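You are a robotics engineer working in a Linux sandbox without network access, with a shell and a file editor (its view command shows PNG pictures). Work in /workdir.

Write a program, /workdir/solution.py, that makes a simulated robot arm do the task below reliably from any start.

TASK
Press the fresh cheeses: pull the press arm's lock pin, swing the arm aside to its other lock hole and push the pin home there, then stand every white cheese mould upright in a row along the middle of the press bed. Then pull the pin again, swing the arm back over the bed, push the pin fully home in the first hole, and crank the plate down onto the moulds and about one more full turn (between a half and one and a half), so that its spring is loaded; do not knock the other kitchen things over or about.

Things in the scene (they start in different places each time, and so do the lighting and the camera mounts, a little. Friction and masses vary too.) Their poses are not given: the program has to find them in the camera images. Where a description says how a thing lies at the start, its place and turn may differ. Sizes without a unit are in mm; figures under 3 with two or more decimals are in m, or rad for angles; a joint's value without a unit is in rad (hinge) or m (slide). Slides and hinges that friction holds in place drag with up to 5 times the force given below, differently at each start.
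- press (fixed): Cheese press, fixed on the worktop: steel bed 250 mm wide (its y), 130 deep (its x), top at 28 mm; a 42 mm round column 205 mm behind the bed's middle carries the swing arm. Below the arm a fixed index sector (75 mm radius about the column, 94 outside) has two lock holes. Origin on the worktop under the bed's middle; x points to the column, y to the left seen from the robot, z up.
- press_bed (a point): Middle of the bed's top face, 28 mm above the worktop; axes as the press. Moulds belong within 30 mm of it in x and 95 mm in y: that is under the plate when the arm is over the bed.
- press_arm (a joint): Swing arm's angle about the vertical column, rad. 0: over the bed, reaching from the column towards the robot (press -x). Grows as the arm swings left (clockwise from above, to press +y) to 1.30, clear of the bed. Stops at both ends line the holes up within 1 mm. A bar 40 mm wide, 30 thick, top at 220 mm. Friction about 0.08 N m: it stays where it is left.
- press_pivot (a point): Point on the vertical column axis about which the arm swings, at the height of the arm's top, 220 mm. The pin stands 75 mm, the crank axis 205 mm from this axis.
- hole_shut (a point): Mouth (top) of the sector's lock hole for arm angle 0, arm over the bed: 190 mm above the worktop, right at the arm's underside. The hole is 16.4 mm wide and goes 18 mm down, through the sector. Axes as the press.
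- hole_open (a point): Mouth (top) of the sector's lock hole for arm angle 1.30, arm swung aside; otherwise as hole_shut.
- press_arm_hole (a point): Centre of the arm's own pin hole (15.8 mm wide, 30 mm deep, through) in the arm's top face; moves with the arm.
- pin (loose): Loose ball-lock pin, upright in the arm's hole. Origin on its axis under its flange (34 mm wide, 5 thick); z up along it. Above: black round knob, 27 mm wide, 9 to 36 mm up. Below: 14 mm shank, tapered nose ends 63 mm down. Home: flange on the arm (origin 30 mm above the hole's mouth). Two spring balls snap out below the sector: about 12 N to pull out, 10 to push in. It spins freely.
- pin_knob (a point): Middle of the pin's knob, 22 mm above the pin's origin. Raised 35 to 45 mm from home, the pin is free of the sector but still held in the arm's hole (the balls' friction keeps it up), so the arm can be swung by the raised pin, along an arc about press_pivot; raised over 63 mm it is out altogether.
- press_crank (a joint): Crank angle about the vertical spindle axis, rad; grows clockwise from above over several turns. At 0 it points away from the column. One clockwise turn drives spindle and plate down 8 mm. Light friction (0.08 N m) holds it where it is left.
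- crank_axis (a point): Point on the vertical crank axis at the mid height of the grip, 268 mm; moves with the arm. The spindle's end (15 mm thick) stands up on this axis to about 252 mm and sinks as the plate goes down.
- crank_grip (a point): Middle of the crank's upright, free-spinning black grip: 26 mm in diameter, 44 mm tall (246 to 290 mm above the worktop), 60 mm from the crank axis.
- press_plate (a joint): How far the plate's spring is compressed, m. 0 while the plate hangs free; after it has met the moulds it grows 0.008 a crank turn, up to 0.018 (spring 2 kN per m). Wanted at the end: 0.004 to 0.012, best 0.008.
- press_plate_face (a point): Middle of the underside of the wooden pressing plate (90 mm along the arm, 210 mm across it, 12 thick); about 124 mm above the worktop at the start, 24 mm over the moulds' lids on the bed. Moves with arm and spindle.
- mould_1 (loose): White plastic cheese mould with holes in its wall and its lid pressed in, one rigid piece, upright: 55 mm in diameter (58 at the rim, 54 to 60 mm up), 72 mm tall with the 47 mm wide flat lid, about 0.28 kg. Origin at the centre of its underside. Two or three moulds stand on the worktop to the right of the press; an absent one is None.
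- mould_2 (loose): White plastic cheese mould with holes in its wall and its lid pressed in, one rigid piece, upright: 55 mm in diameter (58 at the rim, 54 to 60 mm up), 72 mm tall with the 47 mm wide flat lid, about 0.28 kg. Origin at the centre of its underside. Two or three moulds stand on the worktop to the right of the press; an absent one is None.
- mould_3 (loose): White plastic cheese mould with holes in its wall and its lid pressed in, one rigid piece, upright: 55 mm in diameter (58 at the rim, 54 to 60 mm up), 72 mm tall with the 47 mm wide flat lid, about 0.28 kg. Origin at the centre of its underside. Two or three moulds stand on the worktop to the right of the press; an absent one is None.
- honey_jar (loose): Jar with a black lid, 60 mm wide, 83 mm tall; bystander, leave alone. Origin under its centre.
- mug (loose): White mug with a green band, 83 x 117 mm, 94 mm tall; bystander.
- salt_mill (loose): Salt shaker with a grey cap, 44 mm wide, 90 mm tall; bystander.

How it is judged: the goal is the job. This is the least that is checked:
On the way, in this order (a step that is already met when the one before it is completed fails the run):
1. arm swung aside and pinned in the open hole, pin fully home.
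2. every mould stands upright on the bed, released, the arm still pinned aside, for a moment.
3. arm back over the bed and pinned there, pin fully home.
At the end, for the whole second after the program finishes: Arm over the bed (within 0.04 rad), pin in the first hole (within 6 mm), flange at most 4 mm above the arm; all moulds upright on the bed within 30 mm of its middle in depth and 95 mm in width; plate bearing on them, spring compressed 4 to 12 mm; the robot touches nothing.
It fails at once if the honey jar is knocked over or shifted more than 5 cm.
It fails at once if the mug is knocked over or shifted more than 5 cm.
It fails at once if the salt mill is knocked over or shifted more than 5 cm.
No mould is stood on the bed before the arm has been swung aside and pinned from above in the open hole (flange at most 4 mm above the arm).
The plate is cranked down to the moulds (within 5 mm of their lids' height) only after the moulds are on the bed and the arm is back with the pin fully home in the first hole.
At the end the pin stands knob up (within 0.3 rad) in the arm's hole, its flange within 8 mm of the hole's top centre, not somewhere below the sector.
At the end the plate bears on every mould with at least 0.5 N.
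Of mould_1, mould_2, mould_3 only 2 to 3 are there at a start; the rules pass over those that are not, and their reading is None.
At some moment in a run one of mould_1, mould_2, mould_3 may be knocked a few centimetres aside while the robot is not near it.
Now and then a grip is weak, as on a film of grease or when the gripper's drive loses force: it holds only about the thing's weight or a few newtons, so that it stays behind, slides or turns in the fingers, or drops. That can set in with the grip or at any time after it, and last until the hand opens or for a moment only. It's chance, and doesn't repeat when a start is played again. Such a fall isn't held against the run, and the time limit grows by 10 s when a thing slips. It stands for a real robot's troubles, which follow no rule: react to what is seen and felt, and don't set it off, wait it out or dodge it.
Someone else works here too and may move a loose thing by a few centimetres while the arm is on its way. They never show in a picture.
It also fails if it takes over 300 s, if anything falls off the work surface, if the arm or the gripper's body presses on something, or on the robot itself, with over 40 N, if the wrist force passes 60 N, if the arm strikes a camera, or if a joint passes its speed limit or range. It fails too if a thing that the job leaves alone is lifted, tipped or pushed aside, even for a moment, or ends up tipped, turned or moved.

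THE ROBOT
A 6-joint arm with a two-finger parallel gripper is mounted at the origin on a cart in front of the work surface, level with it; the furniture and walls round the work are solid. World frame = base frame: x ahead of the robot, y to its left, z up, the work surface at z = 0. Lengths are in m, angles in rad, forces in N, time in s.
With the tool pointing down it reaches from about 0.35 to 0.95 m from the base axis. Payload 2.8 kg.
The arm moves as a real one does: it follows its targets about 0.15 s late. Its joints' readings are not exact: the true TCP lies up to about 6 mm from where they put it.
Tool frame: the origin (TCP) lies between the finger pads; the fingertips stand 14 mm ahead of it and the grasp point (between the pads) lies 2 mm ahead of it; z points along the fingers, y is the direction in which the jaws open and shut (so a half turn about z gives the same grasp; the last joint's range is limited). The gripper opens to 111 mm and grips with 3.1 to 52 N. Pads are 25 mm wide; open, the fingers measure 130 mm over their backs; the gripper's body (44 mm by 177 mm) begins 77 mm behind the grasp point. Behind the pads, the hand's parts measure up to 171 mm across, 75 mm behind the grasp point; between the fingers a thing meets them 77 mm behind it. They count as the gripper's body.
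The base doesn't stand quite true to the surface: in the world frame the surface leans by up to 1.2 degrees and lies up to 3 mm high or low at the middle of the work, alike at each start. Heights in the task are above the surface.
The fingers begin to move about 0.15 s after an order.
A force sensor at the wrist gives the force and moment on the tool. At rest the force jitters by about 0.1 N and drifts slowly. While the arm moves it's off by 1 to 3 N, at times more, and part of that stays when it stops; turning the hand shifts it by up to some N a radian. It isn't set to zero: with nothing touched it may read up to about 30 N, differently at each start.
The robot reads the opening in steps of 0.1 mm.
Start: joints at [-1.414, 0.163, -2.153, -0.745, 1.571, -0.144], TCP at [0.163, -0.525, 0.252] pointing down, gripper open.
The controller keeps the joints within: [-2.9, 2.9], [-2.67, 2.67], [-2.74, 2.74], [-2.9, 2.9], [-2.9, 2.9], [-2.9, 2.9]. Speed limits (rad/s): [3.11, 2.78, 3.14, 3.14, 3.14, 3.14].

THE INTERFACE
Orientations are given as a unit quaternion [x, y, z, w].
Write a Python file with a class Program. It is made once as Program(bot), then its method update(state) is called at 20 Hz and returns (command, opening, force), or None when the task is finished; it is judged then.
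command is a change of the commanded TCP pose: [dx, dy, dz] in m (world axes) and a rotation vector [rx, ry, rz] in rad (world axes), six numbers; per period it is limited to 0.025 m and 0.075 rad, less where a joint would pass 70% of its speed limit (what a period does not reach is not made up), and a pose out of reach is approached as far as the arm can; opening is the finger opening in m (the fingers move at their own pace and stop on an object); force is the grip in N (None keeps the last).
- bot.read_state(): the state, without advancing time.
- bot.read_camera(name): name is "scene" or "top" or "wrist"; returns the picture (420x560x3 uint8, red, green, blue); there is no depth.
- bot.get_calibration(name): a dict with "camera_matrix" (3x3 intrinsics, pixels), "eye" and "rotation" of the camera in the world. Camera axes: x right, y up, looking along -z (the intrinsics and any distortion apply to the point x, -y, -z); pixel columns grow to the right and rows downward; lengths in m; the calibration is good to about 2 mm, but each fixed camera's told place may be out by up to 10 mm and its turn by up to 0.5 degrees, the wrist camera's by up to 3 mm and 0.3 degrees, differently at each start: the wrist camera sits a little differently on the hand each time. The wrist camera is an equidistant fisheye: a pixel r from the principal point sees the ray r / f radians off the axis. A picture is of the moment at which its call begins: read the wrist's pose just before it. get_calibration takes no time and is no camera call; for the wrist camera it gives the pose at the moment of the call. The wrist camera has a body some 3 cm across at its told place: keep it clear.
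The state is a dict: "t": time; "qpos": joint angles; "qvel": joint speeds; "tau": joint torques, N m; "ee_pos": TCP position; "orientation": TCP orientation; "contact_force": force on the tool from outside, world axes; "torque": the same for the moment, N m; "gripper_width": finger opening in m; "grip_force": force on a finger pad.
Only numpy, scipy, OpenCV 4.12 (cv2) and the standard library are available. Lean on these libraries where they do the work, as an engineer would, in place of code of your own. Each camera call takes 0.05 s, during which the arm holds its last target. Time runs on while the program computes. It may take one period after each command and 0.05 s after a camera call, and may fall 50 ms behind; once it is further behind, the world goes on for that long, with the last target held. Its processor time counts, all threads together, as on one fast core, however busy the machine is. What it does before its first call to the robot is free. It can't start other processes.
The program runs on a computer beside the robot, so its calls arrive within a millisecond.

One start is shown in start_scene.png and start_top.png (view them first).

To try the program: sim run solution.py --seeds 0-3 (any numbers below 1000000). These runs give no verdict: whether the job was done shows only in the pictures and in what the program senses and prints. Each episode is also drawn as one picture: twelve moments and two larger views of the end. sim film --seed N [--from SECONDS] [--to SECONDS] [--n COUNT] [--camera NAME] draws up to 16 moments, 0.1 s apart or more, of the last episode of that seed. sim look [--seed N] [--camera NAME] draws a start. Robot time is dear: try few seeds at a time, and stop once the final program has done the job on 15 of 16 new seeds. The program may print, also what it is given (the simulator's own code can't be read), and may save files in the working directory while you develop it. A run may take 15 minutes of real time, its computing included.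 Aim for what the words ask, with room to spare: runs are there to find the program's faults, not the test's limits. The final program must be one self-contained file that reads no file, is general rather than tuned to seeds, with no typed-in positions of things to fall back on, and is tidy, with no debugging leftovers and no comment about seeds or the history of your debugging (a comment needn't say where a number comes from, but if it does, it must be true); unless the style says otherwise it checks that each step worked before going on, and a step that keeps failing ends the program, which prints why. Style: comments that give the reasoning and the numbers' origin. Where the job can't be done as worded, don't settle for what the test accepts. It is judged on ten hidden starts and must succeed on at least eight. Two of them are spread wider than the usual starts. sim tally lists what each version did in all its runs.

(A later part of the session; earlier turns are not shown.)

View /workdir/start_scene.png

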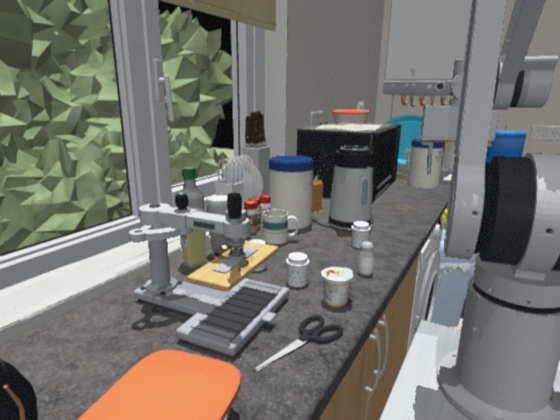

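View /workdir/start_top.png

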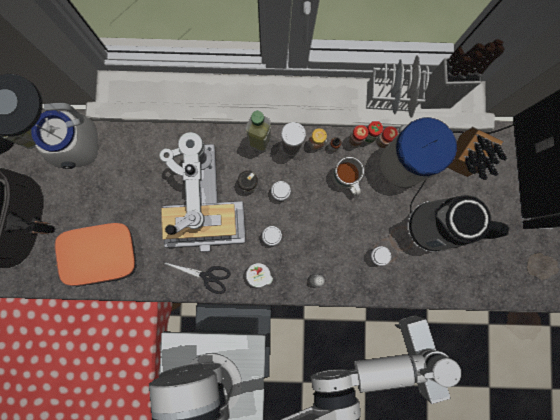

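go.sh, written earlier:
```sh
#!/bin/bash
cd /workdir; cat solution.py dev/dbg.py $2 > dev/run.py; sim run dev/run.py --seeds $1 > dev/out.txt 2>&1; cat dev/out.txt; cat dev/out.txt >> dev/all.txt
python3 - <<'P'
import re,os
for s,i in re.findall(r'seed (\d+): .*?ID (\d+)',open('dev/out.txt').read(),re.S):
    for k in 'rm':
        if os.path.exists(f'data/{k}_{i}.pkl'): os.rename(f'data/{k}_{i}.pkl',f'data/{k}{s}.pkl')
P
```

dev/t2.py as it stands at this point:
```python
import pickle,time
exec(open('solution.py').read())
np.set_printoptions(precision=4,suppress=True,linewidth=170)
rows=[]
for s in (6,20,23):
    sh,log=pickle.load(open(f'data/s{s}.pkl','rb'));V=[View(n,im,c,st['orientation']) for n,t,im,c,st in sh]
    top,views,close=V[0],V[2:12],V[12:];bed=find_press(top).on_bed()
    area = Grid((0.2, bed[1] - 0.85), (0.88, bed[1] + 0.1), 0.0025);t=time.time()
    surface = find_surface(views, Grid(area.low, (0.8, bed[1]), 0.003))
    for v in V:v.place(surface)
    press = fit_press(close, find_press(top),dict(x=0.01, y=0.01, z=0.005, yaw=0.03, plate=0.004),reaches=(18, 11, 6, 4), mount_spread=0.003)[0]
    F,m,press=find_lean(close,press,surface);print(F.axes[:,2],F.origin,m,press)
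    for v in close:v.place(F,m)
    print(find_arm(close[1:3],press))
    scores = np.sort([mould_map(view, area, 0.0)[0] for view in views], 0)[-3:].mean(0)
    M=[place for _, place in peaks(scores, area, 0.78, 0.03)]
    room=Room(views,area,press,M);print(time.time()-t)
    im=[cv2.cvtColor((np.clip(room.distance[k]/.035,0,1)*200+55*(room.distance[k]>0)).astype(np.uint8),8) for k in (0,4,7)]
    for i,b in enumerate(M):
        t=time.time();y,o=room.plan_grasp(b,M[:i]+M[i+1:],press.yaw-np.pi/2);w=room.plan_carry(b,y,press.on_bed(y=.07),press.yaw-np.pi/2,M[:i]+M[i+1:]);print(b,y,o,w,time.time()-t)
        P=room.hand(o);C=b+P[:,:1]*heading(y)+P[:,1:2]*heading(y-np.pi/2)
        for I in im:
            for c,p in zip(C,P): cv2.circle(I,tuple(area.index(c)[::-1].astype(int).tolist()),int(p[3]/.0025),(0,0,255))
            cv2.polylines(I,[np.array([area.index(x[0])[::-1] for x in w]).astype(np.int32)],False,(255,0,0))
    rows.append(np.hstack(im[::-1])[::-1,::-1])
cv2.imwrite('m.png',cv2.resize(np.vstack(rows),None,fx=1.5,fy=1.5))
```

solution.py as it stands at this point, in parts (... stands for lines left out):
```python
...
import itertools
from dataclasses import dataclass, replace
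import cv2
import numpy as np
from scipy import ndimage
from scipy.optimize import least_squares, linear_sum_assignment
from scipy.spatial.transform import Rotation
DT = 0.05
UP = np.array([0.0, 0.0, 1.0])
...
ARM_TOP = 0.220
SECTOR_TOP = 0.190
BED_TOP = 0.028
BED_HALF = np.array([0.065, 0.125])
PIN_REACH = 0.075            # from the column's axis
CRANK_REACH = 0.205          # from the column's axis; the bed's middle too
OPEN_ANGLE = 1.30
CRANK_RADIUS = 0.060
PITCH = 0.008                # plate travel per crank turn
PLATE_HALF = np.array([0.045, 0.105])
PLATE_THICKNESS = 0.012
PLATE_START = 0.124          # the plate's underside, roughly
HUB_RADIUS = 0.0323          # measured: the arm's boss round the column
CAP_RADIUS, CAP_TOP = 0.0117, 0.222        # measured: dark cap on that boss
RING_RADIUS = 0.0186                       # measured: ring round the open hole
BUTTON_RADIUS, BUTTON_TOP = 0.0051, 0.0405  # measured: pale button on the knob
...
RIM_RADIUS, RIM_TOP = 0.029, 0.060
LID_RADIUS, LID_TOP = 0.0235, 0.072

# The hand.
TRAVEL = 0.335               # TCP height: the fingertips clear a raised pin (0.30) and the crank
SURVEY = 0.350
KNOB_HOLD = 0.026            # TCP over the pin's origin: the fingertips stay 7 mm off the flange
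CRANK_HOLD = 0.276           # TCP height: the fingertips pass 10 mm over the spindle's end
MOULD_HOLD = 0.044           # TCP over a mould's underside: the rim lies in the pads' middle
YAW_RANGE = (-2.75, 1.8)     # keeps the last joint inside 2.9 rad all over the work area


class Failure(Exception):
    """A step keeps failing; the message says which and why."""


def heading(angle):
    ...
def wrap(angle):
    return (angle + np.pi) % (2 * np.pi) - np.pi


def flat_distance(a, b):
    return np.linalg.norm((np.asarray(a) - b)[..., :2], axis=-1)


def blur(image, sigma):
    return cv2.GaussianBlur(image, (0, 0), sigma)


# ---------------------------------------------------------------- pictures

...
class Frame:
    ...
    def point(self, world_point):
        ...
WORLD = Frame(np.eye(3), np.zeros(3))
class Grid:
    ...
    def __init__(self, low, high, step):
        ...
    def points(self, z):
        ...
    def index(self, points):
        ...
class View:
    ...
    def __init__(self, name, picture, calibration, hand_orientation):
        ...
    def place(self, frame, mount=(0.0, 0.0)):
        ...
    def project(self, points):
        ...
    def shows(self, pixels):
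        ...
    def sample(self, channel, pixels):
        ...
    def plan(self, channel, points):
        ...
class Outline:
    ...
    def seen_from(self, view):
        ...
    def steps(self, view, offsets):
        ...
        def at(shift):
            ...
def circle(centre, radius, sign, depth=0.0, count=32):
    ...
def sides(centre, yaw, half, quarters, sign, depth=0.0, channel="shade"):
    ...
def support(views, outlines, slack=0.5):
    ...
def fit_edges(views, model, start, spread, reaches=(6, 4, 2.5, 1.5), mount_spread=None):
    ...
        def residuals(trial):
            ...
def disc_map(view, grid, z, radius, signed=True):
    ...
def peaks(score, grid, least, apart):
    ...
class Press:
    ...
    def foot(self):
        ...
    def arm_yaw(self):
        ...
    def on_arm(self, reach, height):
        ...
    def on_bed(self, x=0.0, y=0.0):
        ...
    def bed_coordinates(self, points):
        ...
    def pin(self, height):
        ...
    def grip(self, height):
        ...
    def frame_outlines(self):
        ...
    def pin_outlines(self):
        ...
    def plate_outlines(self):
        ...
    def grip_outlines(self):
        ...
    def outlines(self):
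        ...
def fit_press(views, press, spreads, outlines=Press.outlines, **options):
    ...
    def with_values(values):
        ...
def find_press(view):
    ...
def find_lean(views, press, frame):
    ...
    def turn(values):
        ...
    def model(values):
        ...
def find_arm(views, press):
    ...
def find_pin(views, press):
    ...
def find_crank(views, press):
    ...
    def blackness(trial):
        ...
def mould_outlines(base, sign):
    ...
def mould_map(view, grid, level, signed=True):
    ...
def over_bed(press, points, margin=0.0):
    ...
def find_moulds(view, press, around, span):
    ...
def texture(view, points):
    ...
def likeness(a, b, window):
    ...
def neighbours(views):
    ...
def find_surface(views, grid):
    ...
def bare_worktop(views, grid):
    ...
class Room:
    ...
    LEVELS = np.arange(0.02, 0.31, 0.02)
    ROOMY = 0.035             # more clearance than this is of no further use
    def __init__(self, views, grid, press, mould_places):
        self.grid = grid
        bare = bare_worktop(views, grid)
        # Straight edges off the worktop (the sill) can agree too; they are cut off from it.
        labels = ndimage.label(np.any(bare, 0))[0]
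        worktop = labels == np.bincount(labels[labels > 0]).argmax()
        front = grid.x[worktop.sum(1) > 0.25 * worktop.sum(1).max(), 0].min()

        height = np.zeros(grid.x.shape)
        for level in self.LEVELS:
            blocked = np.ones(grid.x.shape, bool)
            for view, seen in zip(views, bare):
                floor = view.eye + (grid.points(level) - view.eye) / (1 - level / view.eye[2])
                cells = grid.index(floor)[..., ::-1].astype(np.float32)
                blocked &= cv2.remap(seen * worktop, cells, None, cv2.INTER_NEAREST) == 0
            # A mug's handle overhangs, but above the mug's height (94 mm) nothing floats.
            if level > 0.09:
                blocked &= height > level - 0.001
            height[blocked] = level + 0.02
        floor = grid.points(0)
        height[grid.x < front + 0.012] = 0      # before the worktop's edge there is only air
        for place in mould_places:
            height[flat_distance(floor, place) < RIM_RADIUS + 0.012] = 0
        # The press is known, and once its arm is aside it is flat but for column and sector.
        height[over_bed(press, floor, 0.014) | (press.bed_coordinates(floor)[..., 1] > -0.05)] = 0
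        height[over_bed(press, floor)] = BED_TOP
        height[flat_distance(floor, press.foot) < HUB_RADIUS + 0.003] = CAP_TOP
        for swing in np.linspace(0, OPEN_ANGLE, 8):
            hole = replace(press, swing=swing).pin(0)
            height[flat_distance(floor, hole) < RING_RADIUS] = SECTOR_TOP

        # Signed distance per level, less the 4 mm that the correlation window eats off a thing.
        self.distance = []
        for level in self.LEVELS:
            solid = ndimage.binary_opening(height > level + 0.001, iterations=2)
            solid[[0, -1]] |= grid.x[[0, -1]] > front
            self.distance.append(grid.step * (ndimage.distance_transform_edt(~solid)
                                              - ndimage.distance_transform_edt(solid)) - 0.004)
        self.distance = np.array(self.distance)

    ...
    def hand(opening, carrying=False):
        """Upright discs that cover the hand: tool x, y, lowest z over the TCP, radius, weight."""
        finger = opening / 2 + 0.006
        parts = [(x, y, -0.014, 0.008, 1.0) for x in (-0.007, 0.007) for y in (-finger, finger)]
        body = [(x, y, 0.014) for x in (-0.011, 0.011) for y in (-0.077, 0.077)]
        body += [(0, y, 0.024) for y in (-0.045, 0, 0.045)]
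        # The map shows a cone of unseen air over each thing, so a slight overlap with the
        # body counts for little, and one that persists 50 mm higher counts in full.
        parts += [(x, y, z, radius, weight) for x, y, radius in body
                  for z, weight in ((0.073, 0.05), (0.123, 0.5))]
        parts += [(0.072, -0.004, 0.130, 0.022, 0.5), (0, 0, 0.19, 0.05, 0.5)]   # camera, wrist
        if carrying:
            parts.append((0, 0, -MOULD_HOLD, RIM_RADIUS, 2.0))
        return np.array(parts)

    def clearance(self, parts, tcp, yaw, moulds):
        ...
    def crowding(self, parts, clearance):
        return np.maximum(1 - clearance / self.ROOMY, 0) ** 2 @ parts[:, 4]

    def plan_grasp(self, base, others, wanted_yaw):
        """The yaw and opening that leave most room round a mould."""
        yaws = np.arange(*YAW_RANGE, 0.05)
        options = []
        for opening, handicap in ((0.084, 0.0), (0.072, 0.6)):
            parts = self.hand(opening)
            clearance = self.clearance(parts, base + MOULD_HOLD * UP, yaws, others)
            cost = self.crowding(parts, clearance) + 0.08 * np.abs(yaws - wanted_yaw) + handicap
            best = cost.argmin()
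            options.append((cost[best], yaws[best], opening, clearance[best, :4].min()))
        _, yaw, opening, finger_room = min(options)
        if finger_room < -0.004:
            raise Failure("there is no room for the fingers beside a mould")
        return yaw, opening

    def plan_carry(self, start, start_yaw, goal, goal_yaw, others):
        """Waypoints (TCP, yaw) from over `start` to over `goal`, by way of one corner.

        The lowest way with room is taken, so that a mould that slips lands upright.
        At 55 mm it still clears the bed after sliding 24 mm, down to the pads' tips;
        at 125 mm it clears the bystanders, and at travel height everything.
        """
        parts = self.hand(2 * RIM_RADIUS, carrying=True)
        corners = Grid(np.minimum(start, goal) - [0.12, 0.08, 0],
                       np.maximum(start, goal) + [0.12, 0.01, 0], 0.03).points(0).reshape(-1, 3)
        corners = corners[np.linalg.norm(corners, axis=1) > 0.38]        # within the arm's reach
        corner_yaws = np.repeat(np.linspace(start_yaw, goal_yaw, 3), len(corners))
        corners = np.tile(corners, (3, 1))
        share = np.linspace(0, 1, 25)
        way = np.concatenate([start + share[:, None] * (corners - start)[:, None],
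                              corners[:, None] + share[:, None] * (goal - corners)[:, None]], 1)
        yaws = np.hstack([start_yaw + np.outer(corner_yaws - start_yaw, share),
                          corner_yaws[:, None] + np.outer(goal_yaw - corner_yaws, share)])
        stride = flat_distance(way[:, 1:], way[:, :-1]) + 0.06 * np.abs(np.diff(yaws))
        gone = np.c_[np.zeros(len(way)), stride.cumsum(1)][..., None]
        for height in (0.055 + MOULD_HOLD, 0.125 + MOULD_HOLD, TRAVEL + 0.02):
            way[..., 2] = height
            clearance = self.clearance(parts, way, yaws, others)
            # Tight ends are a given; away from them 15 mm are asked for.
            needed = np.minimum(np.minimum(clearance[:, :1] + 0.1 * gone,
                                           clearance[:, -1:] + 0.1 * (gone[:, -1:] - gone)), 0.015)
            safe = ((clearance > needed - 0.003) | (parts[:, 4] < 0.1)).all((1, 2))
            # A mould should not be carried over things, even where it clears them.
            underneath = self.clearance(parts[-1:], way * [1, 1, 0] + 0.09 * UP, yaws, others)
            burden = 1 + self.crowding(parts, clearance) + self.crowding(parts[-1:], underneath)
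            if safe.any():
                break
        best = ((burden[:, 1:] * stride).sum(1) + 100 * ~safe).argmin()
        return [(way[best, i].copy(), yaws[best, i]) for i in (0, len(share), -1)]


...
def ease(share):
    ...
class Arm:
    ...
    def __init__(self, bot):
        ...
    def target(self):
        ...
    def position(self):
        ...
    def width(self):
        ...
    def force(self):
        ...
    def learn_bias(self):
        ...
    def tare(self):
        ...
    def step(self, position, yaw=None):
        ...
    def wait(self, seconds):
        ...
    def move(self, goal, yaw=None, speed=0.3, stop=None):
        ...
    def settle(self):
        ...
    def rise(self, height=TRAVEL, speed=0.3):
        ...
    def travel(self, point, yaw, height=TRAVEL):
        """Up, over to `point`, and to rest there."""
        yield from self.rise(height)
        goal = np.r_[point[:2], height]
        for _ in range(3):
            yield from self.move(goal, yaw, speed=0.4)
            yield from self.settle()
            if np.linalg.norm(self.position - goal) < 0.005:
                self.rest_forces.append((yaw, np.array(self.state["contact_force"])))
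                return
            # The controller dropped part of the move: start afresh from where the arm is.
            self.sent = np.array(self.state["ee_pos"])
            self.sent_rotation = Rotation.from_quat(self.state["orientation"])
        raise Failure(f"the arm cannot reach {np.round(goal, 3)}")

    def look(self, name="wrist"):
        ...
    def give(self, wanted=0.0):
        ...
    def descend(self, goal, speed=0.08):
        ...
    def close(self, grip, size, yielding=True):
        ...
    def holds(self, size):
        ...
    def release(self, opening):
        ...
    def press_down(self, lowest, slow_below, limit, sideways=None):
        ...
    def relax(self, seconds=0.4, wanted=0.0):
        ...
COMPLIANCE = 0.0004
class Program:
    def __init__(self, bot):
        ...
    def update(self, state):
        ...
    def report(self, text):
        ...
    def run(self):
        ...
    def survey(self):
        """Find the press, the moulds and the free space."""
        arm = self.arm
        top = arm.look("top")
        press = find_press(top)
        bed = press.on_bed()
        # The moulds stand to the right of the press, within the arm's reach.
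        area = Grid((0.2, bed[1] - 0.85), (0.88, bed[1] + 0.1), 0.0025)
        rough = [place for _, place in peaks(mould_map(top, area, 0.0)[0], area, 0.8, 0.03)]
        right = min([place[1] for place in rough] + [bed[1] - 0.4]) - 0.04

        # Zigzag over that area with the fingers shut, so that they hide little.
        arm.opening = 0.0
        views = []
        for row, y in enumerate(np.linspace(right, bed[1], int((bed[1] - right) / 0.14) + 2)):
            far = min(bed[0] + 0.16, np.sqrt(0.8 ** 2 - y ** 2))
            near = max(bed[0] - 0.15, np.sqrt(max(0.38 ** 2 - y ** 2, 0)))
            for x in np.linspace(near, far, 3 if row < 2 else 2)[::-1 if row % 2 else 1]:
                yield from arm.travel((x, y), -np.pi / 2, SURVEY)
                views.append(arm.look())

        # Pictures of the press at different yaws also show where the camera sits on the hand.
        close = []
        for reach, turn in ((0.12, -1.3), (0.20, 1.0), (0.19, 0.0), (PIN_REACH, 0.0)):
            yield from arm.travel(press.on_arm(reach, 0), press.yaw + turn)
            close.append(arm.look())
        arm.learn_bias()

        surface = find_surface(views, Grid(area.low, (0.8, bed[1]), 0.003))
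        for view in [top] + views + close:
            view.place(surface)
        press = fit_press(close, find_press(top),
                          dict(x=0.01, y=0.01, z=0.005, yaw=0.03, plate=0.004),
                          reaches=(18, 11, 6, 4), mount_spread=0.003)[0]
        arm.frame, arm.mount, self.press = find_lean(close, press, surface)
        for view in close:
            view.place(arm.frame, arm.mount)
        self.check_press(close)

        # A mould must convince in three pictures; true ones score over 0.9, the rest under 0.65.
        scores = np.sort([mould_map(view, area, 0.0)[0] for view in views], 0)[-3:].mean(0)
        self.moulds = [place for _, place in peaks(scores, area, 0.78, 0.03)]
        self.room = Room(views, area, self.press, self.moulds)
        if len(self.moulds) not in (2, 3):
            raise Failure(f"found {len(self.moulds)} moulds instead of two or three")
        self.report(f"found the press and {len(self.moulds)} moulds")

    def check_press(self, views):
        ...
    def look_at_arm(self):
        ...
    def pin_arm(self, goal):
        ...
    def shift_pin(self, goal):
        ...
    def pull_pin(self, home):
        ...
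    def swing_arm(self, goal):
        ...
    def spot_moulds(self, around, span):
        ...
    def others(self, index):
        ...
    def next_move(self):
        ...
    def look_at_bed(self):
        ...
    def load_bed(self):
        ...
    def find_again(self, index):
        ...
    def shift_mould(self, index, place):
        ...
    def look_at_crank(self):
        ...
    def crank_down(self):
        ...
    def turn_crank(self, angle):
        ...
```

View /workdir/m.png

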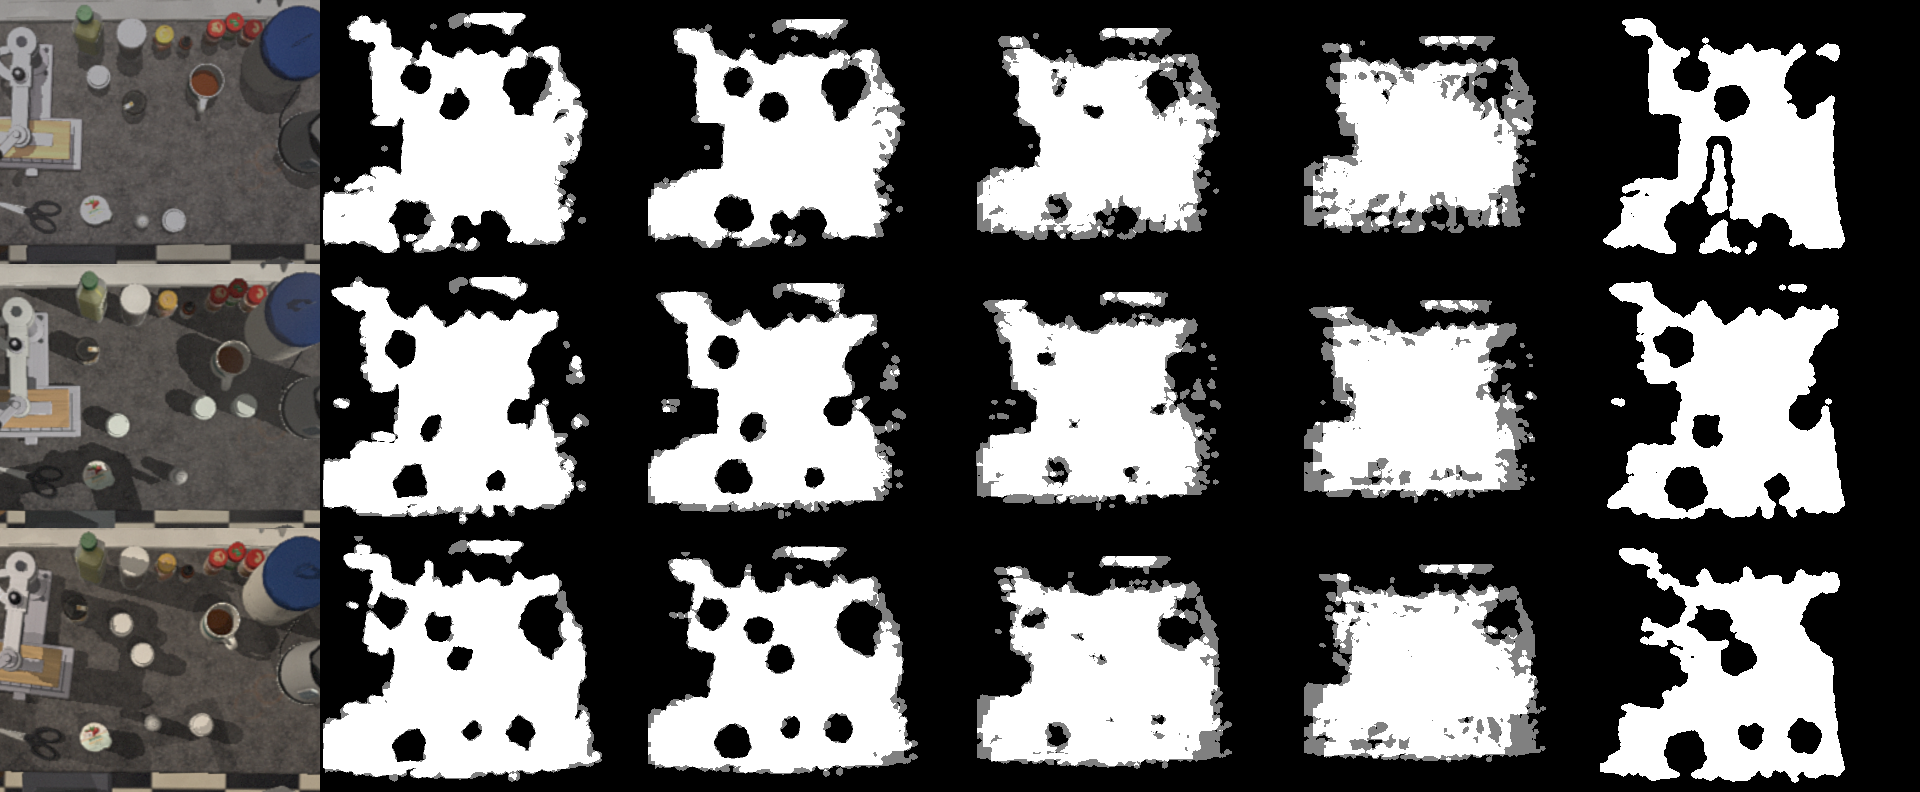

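```bash
cd /workdir; sed -i 's/near = max(bed\[0\] - 0.15, np.sqrt(max(0.38 \*\* 2 - y \*\* 2, 0)))/near = max(bed[0] - 0.21, np.sqrt(max(0.37 ** 2 - y ** 2, 0)))/' solution.py; sed -i "s/^exec(open('solution.py').read())/exec(open('solution.py').read().replace('finger_room < -0.004','finger_room < -1'))/" dev/t2.py; python3 dev/t2.py | sed 's/np.float64//g'
```

View /workdir/m.png

```text
[0.0275 0.0002 0.9996] [0.   0.   0.01] [ 0.0002 -0.0013] Press(x=(0.7037052304408937), y=(0.012037457365500612), z=(-7.75059118644096e-19), yaw=(-0.040384471344923144), swing=0.0, lift=0.0, crank=0.0, plate=(0.12329583249611498))
Press(x=(0.7035137330891469), y=(0.011247672778149984), z=(0.0011701220050313998), yaw=(-0.040384471344923144), swing=(0.001338189878693444), lift=(-0.001694089364059413), crank=0.0, plate=(0.12193009342002943))
7.012011289596558
[ 0.6525 -0.1453  0.    ] -0.2500000000000089 0.084 [(array([ 0.6525, -0.1453,  0.099 ]), (-0.2500000000000089)), (array([ 0.5017, -0.0753,  0.099 ]), (-1.6111807981398196)), (array([0.5017, 0.0903, 0.099 ]), (-1.6111807981398196))] 0.4997279644012451
[ 0.3    -0.3278  0.    ] 0.44999999999998863 0.072 [(array([ 0.3   , -0.3278,  0.099 ]), (0.44999999999998863)), (array([ 0.39  , -0.3478,  0.099 ]), (0.44999999999998863)), (array([0.5017, 0.0903, 0.099 ]), (-1.6111807981398196))] 0.39662742614746094
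[ 0.0254 -0.004   0.9997] [0.    0.    0.007] [ 0.0001 -0.0011] Press(x=(0.6951697580728268), y=(0.03195463163379813), z=(-6.020511330407878e-19), yaw=(0.0054663850624404545), swing=0.0, lift=0.0, crank=0.0, plate=(0.12464612130061561))
Press(x=(0.695009764373936), y=(0.031653176475436175), z=(0.0010548054849257218), yaw=(0.0054663850624404545), swing=(0.0009775339167671824), lift=(-0.0019520509607891734), crank=0.0, plate=(0.12354305984984906))
9.330344676971436
[ 0.45  -0.186  0.   ] -1.2500000000000053 0.084 [(array([ 0.45 , -0.186,  0.099]), (-1.2500000000000053)), (array([0.48 , 0.034, 0.099]), (-1.2500000000000053)), (array([0.4898, 0.1008, 0.099 ]), (-1.5653299417324562))] 0.16581368446350098
[ 0.4925 -0.396   0.    ] -1.3000000000000052 0.084 [(array([ 0.4925, -0.396 ,  0.169 ]), (-1.3000000000000052)), (array([ 0.5498, -0.236 ,  0.169 ]), (-1.3000000000000052)), (array([0.4898, 0.1008, 0.169 ]), (-1.5653299417324562))] 2.1793155670166016
[ 0.4975 -0.496   0.    ] -2.75 0.072 [(array([ 0.4975, -0.496 ,  0.169 ]), (-2.75)), (array([ 0.3698, -0.276 ,  0.169 ]), (-2.75)), (array([0.4898, 0.1008, 0.169 ]), (-1.5653299417324562))] 0.5935556888580322
[0.0257 0.0012 0.9997] [0.     0.     0.0084] [ 0.0006 -0.0013] Press(x=(0.7083903202216054), y=(0.021184472260361915), z=(-2.044324756688367e-18), yaw=(-0.12081224658801548), swing=0.0, lift=0.0, crank=0.0, plate=(0.12494622853324627))
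Press(x=(0.7076960480589597), y=(0.02029118659986618), z=(0.001990784566075667), yaw=(-0.12081224658801548), swing=(-9.110557214232001e-05), lift=(-0.0023360277746340276), crank=0.0, plate=(0.1219190419949277))
8.126697063446045
[ 0.605  -0.1996  0.    ] -2.6500000000000004 0.084 [(array([ 0.605 , -0.1996,  0.099 ]), (-2.6500000000000004)), (array([ 0.5433, -0.1296,  0.099 ]), (-2.6500000000000004)), (array([0.5133, 0.1154, 0.099 ]), (-1.691608573382912))] 0.7985835075378418
[ 0.53   -0.2496  0.    ] -2.0500000000000025 0.084 [(array([ 0.53  , -0.2496,  0.099 ]), (-2.0500000000000025)), (array([ 0.5133, -0.2096,  0.099 ]), (-2.0500000000000025)), (array([0.5133, 0.1154, 0.099 ]), (-1.691608573382912))] 0.23669004440307617
[ 0.36   -0.3971  0.    ] 0.49999999999998845 0.084 [(array([ 0.36  , -0.3971,  0.099 ]), (0.49999999999998845)), (array([ 0.42  , -0.3871,  0.099 ]), (0.49999999999998845)), (array([0.5133, 0.1154, 0.099 ]), (-1.6916085733829123))] 0.7915506362915039
```

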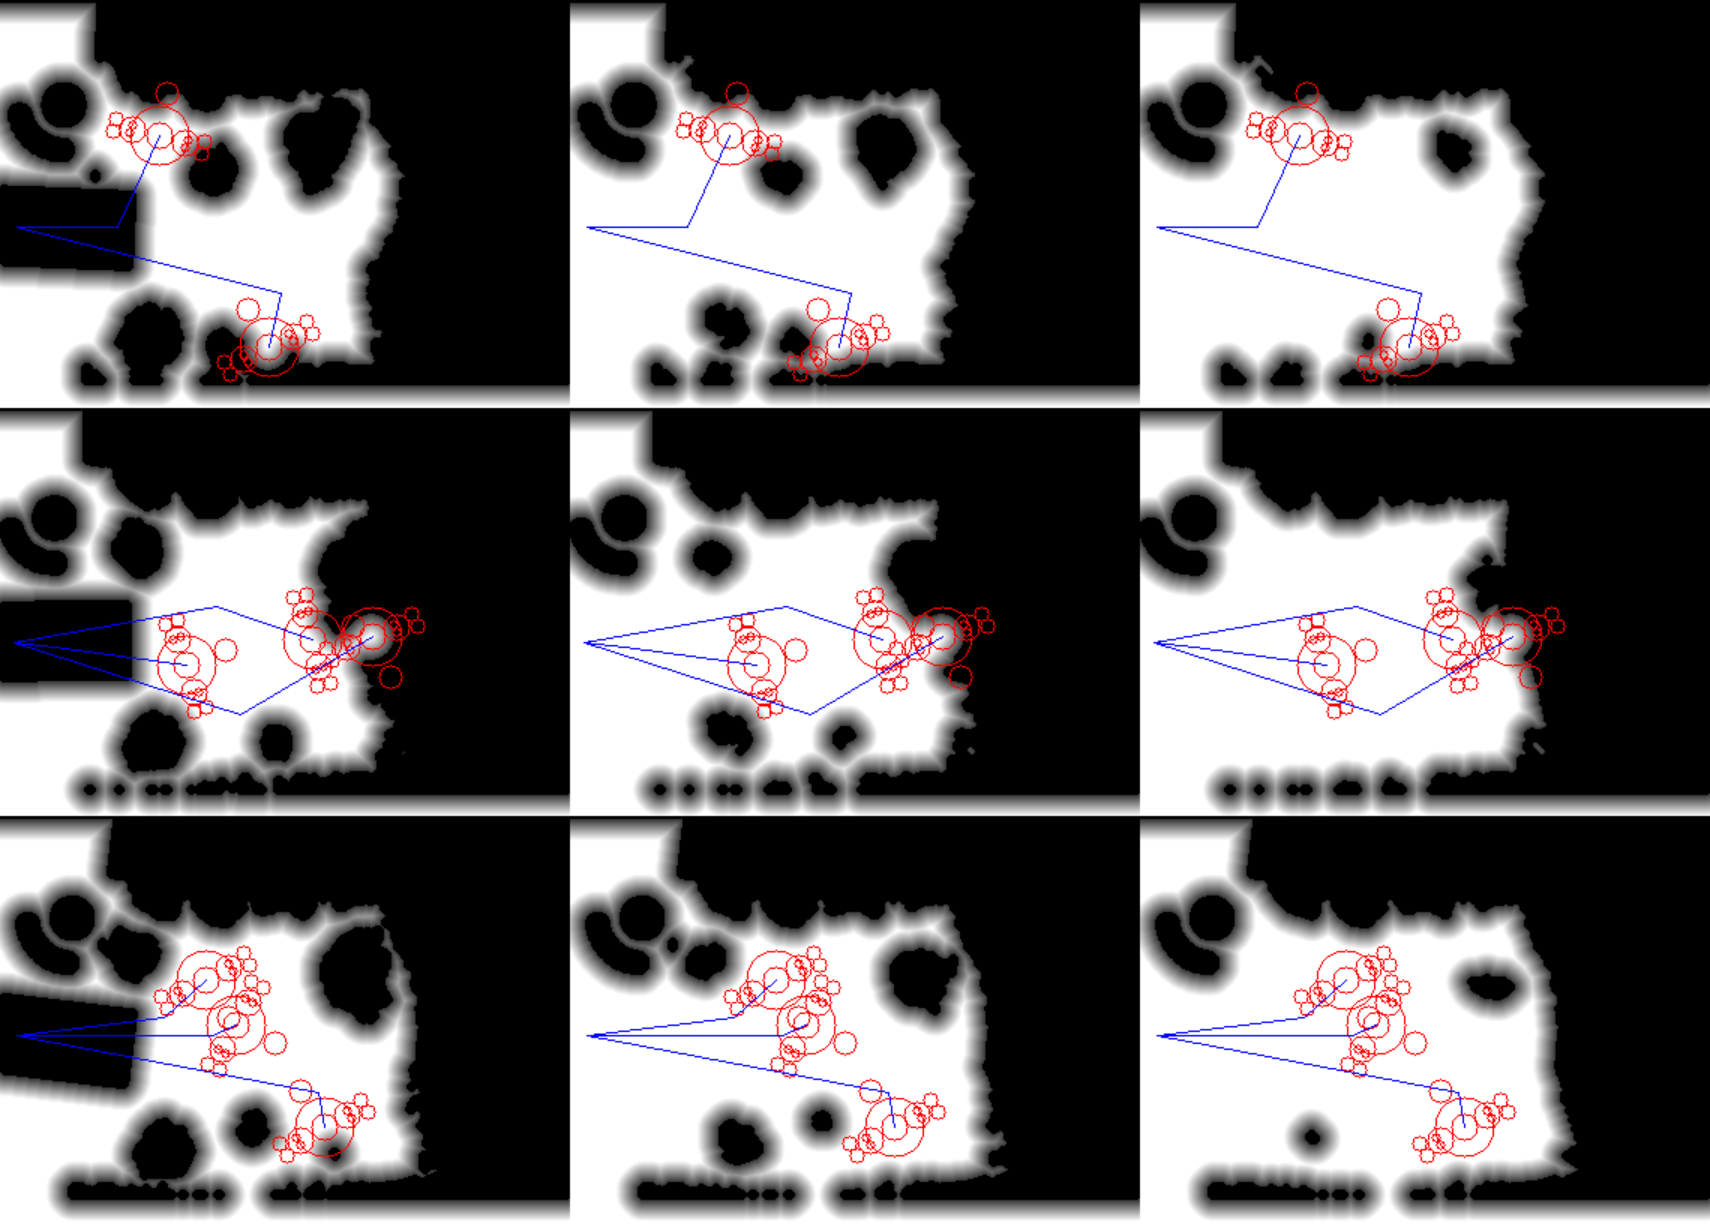

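```bash
cd /workdir; python3 - <<'E'
s=open('solution.py').read()
def rep(a,b):
    global s
    assert s.count(a)==1,(a,s.count(a)); s=s.replace(a,b)
rep('''YAW_RANGE = (-2.75, 1.8)     # keeps the last joint inside 2.9 rad all over the work area
''','')
rep('''def blur(image''','''def yaw_range(point):
    """The hand's yaws at `point` that keep the last joint 0.08 rad inside its 2.9 rad.

    That joint's angle is the first joint's less the yaw; the start pose shows that
    the TCP lies 79 mm to the left of the first joint's direction.
    """
    x, y = point[..., 0], point[..., 1]
    first = np.arctan2(y, x) - np.arcsin(0.079 / np.hypot(x, y))
    return first - 2.82, first + 2.82


def blur(image''')
rep("np.arange(*YAW_RANGE, 0.05)","np.arange(*yaw_range(base), 0.04)")
rep("height[grid.x < front + 0.012] = 0      # before the worktop's edge there is only air","height[grid.x < front + 0.03] = 0       # the worktop's own edge, and the air before it")
rep("        return np.maximum(1 - clearance / self.ROOMY, 0) ** 2 @ parts[:, 4]","""        \"\"\"A cost that starts gently and rises steeply under 8 mm of clearance.\"\"\"
        return (np.maximum(1 - clearance / self.ROOMY, 0) ** 2
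                + np.maximum(1 - clearance / 0.008, 0) * 2) @ parts[:, 4]""")
rep("(0.072, -0.004, 0.130, 0.022, 0.5), (0, 0, 0.19, 0.05, 0.5)]","(0.072, -0.004, 0.130, 0.020, 2.0), (0, 0, 0.19, 0.05, 0.5)]")
rep("""        for height in (0.055""","""        lowest, highest = yaw_range(way)
        reachable = ((yaws > lowest - 0.02) & (yaws < highest + 0.02)).all(1)
        for height in (0.055""")
rep("(parts[:, 4] < 0.1)).all((1, 2))","(parts[:, 4] < 0.1)).all((1, 2)) & reachable")
rep("""        goal = np.r_[point[:2], height]
""","""        goal = np.r_[point[:2], height]
        yaw = np.clip(yaw, *yaw_range(goal))
""")
rep("finger_room < -0.004","finger_room < -0.008")
rep("DT = 0.05\n","cv2.setNumThreads(1)         # all threads' time is charged, so more of them gain nothing\n\nDT = 0.05\n")
open('solution.py','w').write(s)
E
python3 dev/t2.py | sed 's/np.float64//g' | grep -v Press; time dev/go.sh 0
```

```text
7.522493124008179
[ 0.6525 -0.1453  0.    ] -3.1576129135793094 0.084 [(array([ 0.6525, -0.1453,  0.099 ]), (-3.1576129135793094)), (array([ 0.5017, -0.0753,  0.099 ]), (-2.3843968558595643)), (array([0.5017, 0.0903, 0.099 ]), (-1.6111807981398196))] 1.1190075874328613
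[ 0.3    -0.3278  0.    ] -1.5484297629902053 0.084 [(array([ 0.3   , -0.3278,  0.355 ]), (-1.5484297629902053)), (array([ 0.48  , -0.1978,  0.355 ]), (-1.5798052805650125)), (array([0.5017, 0.0903, 0.355 ]), (-1.6111807981398196))] 1.5483760833740234
6.956348657608032
[ 0.45  -0.186  0.   ] -1.2148346994985495 0.084 [(array([ 0.45 , -0.186,  0.099]), (-1.2148346994985495)), (array([0.48 , 0.034, 0.099]), (-1.2148346994985495)), (array([0.4898, 0.1008, 0.099 ]), (-1.5653299417324562))] 0.14999842643737793
[ 0.4925 -0.396   0.    ] 1.9774992850519664 0.084 [(array([ 0.4925, -0.396 ,  0.099 ]), (1.9774992850519664)), (array([ 0.5498, -0.236 ,  0.099 ]), (1.9774992850519664)), (array([0.4898, 0.1008, 0.099 ]), (-1.5653299417324562))] 0.39411282539367676
seed 0: stopped at 150.11 s: the program stopped with an error, or used up its computing time (150.11 s, 5.51 s of it while the program computed)
  peaks (forces smoothed over 0.04 s; joint_speed as a share of its limit): {'wrist_N': 50.08, 'joint_speed': 0.62}; upsets: ['mould_1 knocked at 57.1 s']
  printed:
    Traceback (most recent call last):
      File "/workdir/dev/run.py", line 1277, in update
        _pk.dump((s.shots,s.log),open('/workdir/data/r_%s.pkl'%s.name,'wb')); _pk.dump((s.meta,s.room and s.room.distance.astype(np.float16)),open('/workdir/data/m_%s.pkl'%s.name,'wb'))
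        ~~~~~~~~^^^^^^^^^^^^^^^^^^^^^^^^^^^^^^^^^^^^^^^^^^^^^^^^^^^^^^^^^^^^
    OSError: [Errno 27] File too large
    ID 22115
      26.2 s  found the press and 3 moulds
      48.8 s  arm pinned at 1.302 rad, pin -1.9 mm from home
     102.2 s  the moulds stand in a row
     122.9 s  arm pinned at 0.013 rad, pin -3.4 mm from home
     126.4 s  plate at 122.5 mm, spring compressed 0.0 mm
     134.2 s  the crank resists
     137.8 s  plate at 116.9 mm, spring compressed -1.3 mm
     145.4 s  the crank resists
     149.3 s  plate at 113.5 mm, spring compressed -0.9 mm
seed 0 drawn, picture: /workdir/pics/film_6_0.png
1 run
Traceback (most recent call last):
  File "/workdir/dev/t2.py", line 20, in <module>
    t=time.time();y,o=room.plan_grasp(b,M[:i]+M[i+1:],press.yaw-np.pi/2);w=room.plan_carry(b,y,press.on_bed(y=.07),press.yaw-np.pi/2,M[:i]+M[i+1:]);print(b,y,o,w,time.time()-t)
                      ~~~~~~~~~~~~~~~^^^^^^^^^^^^^^^^^^^^^^^^^^^^^^^^^^^
  File "<string>", line 641, in plan_grasp
Failure: there is no room for the fingers beside a mould

real	7m54.177s
user	0m0.173s
sys	0m0.049s
```

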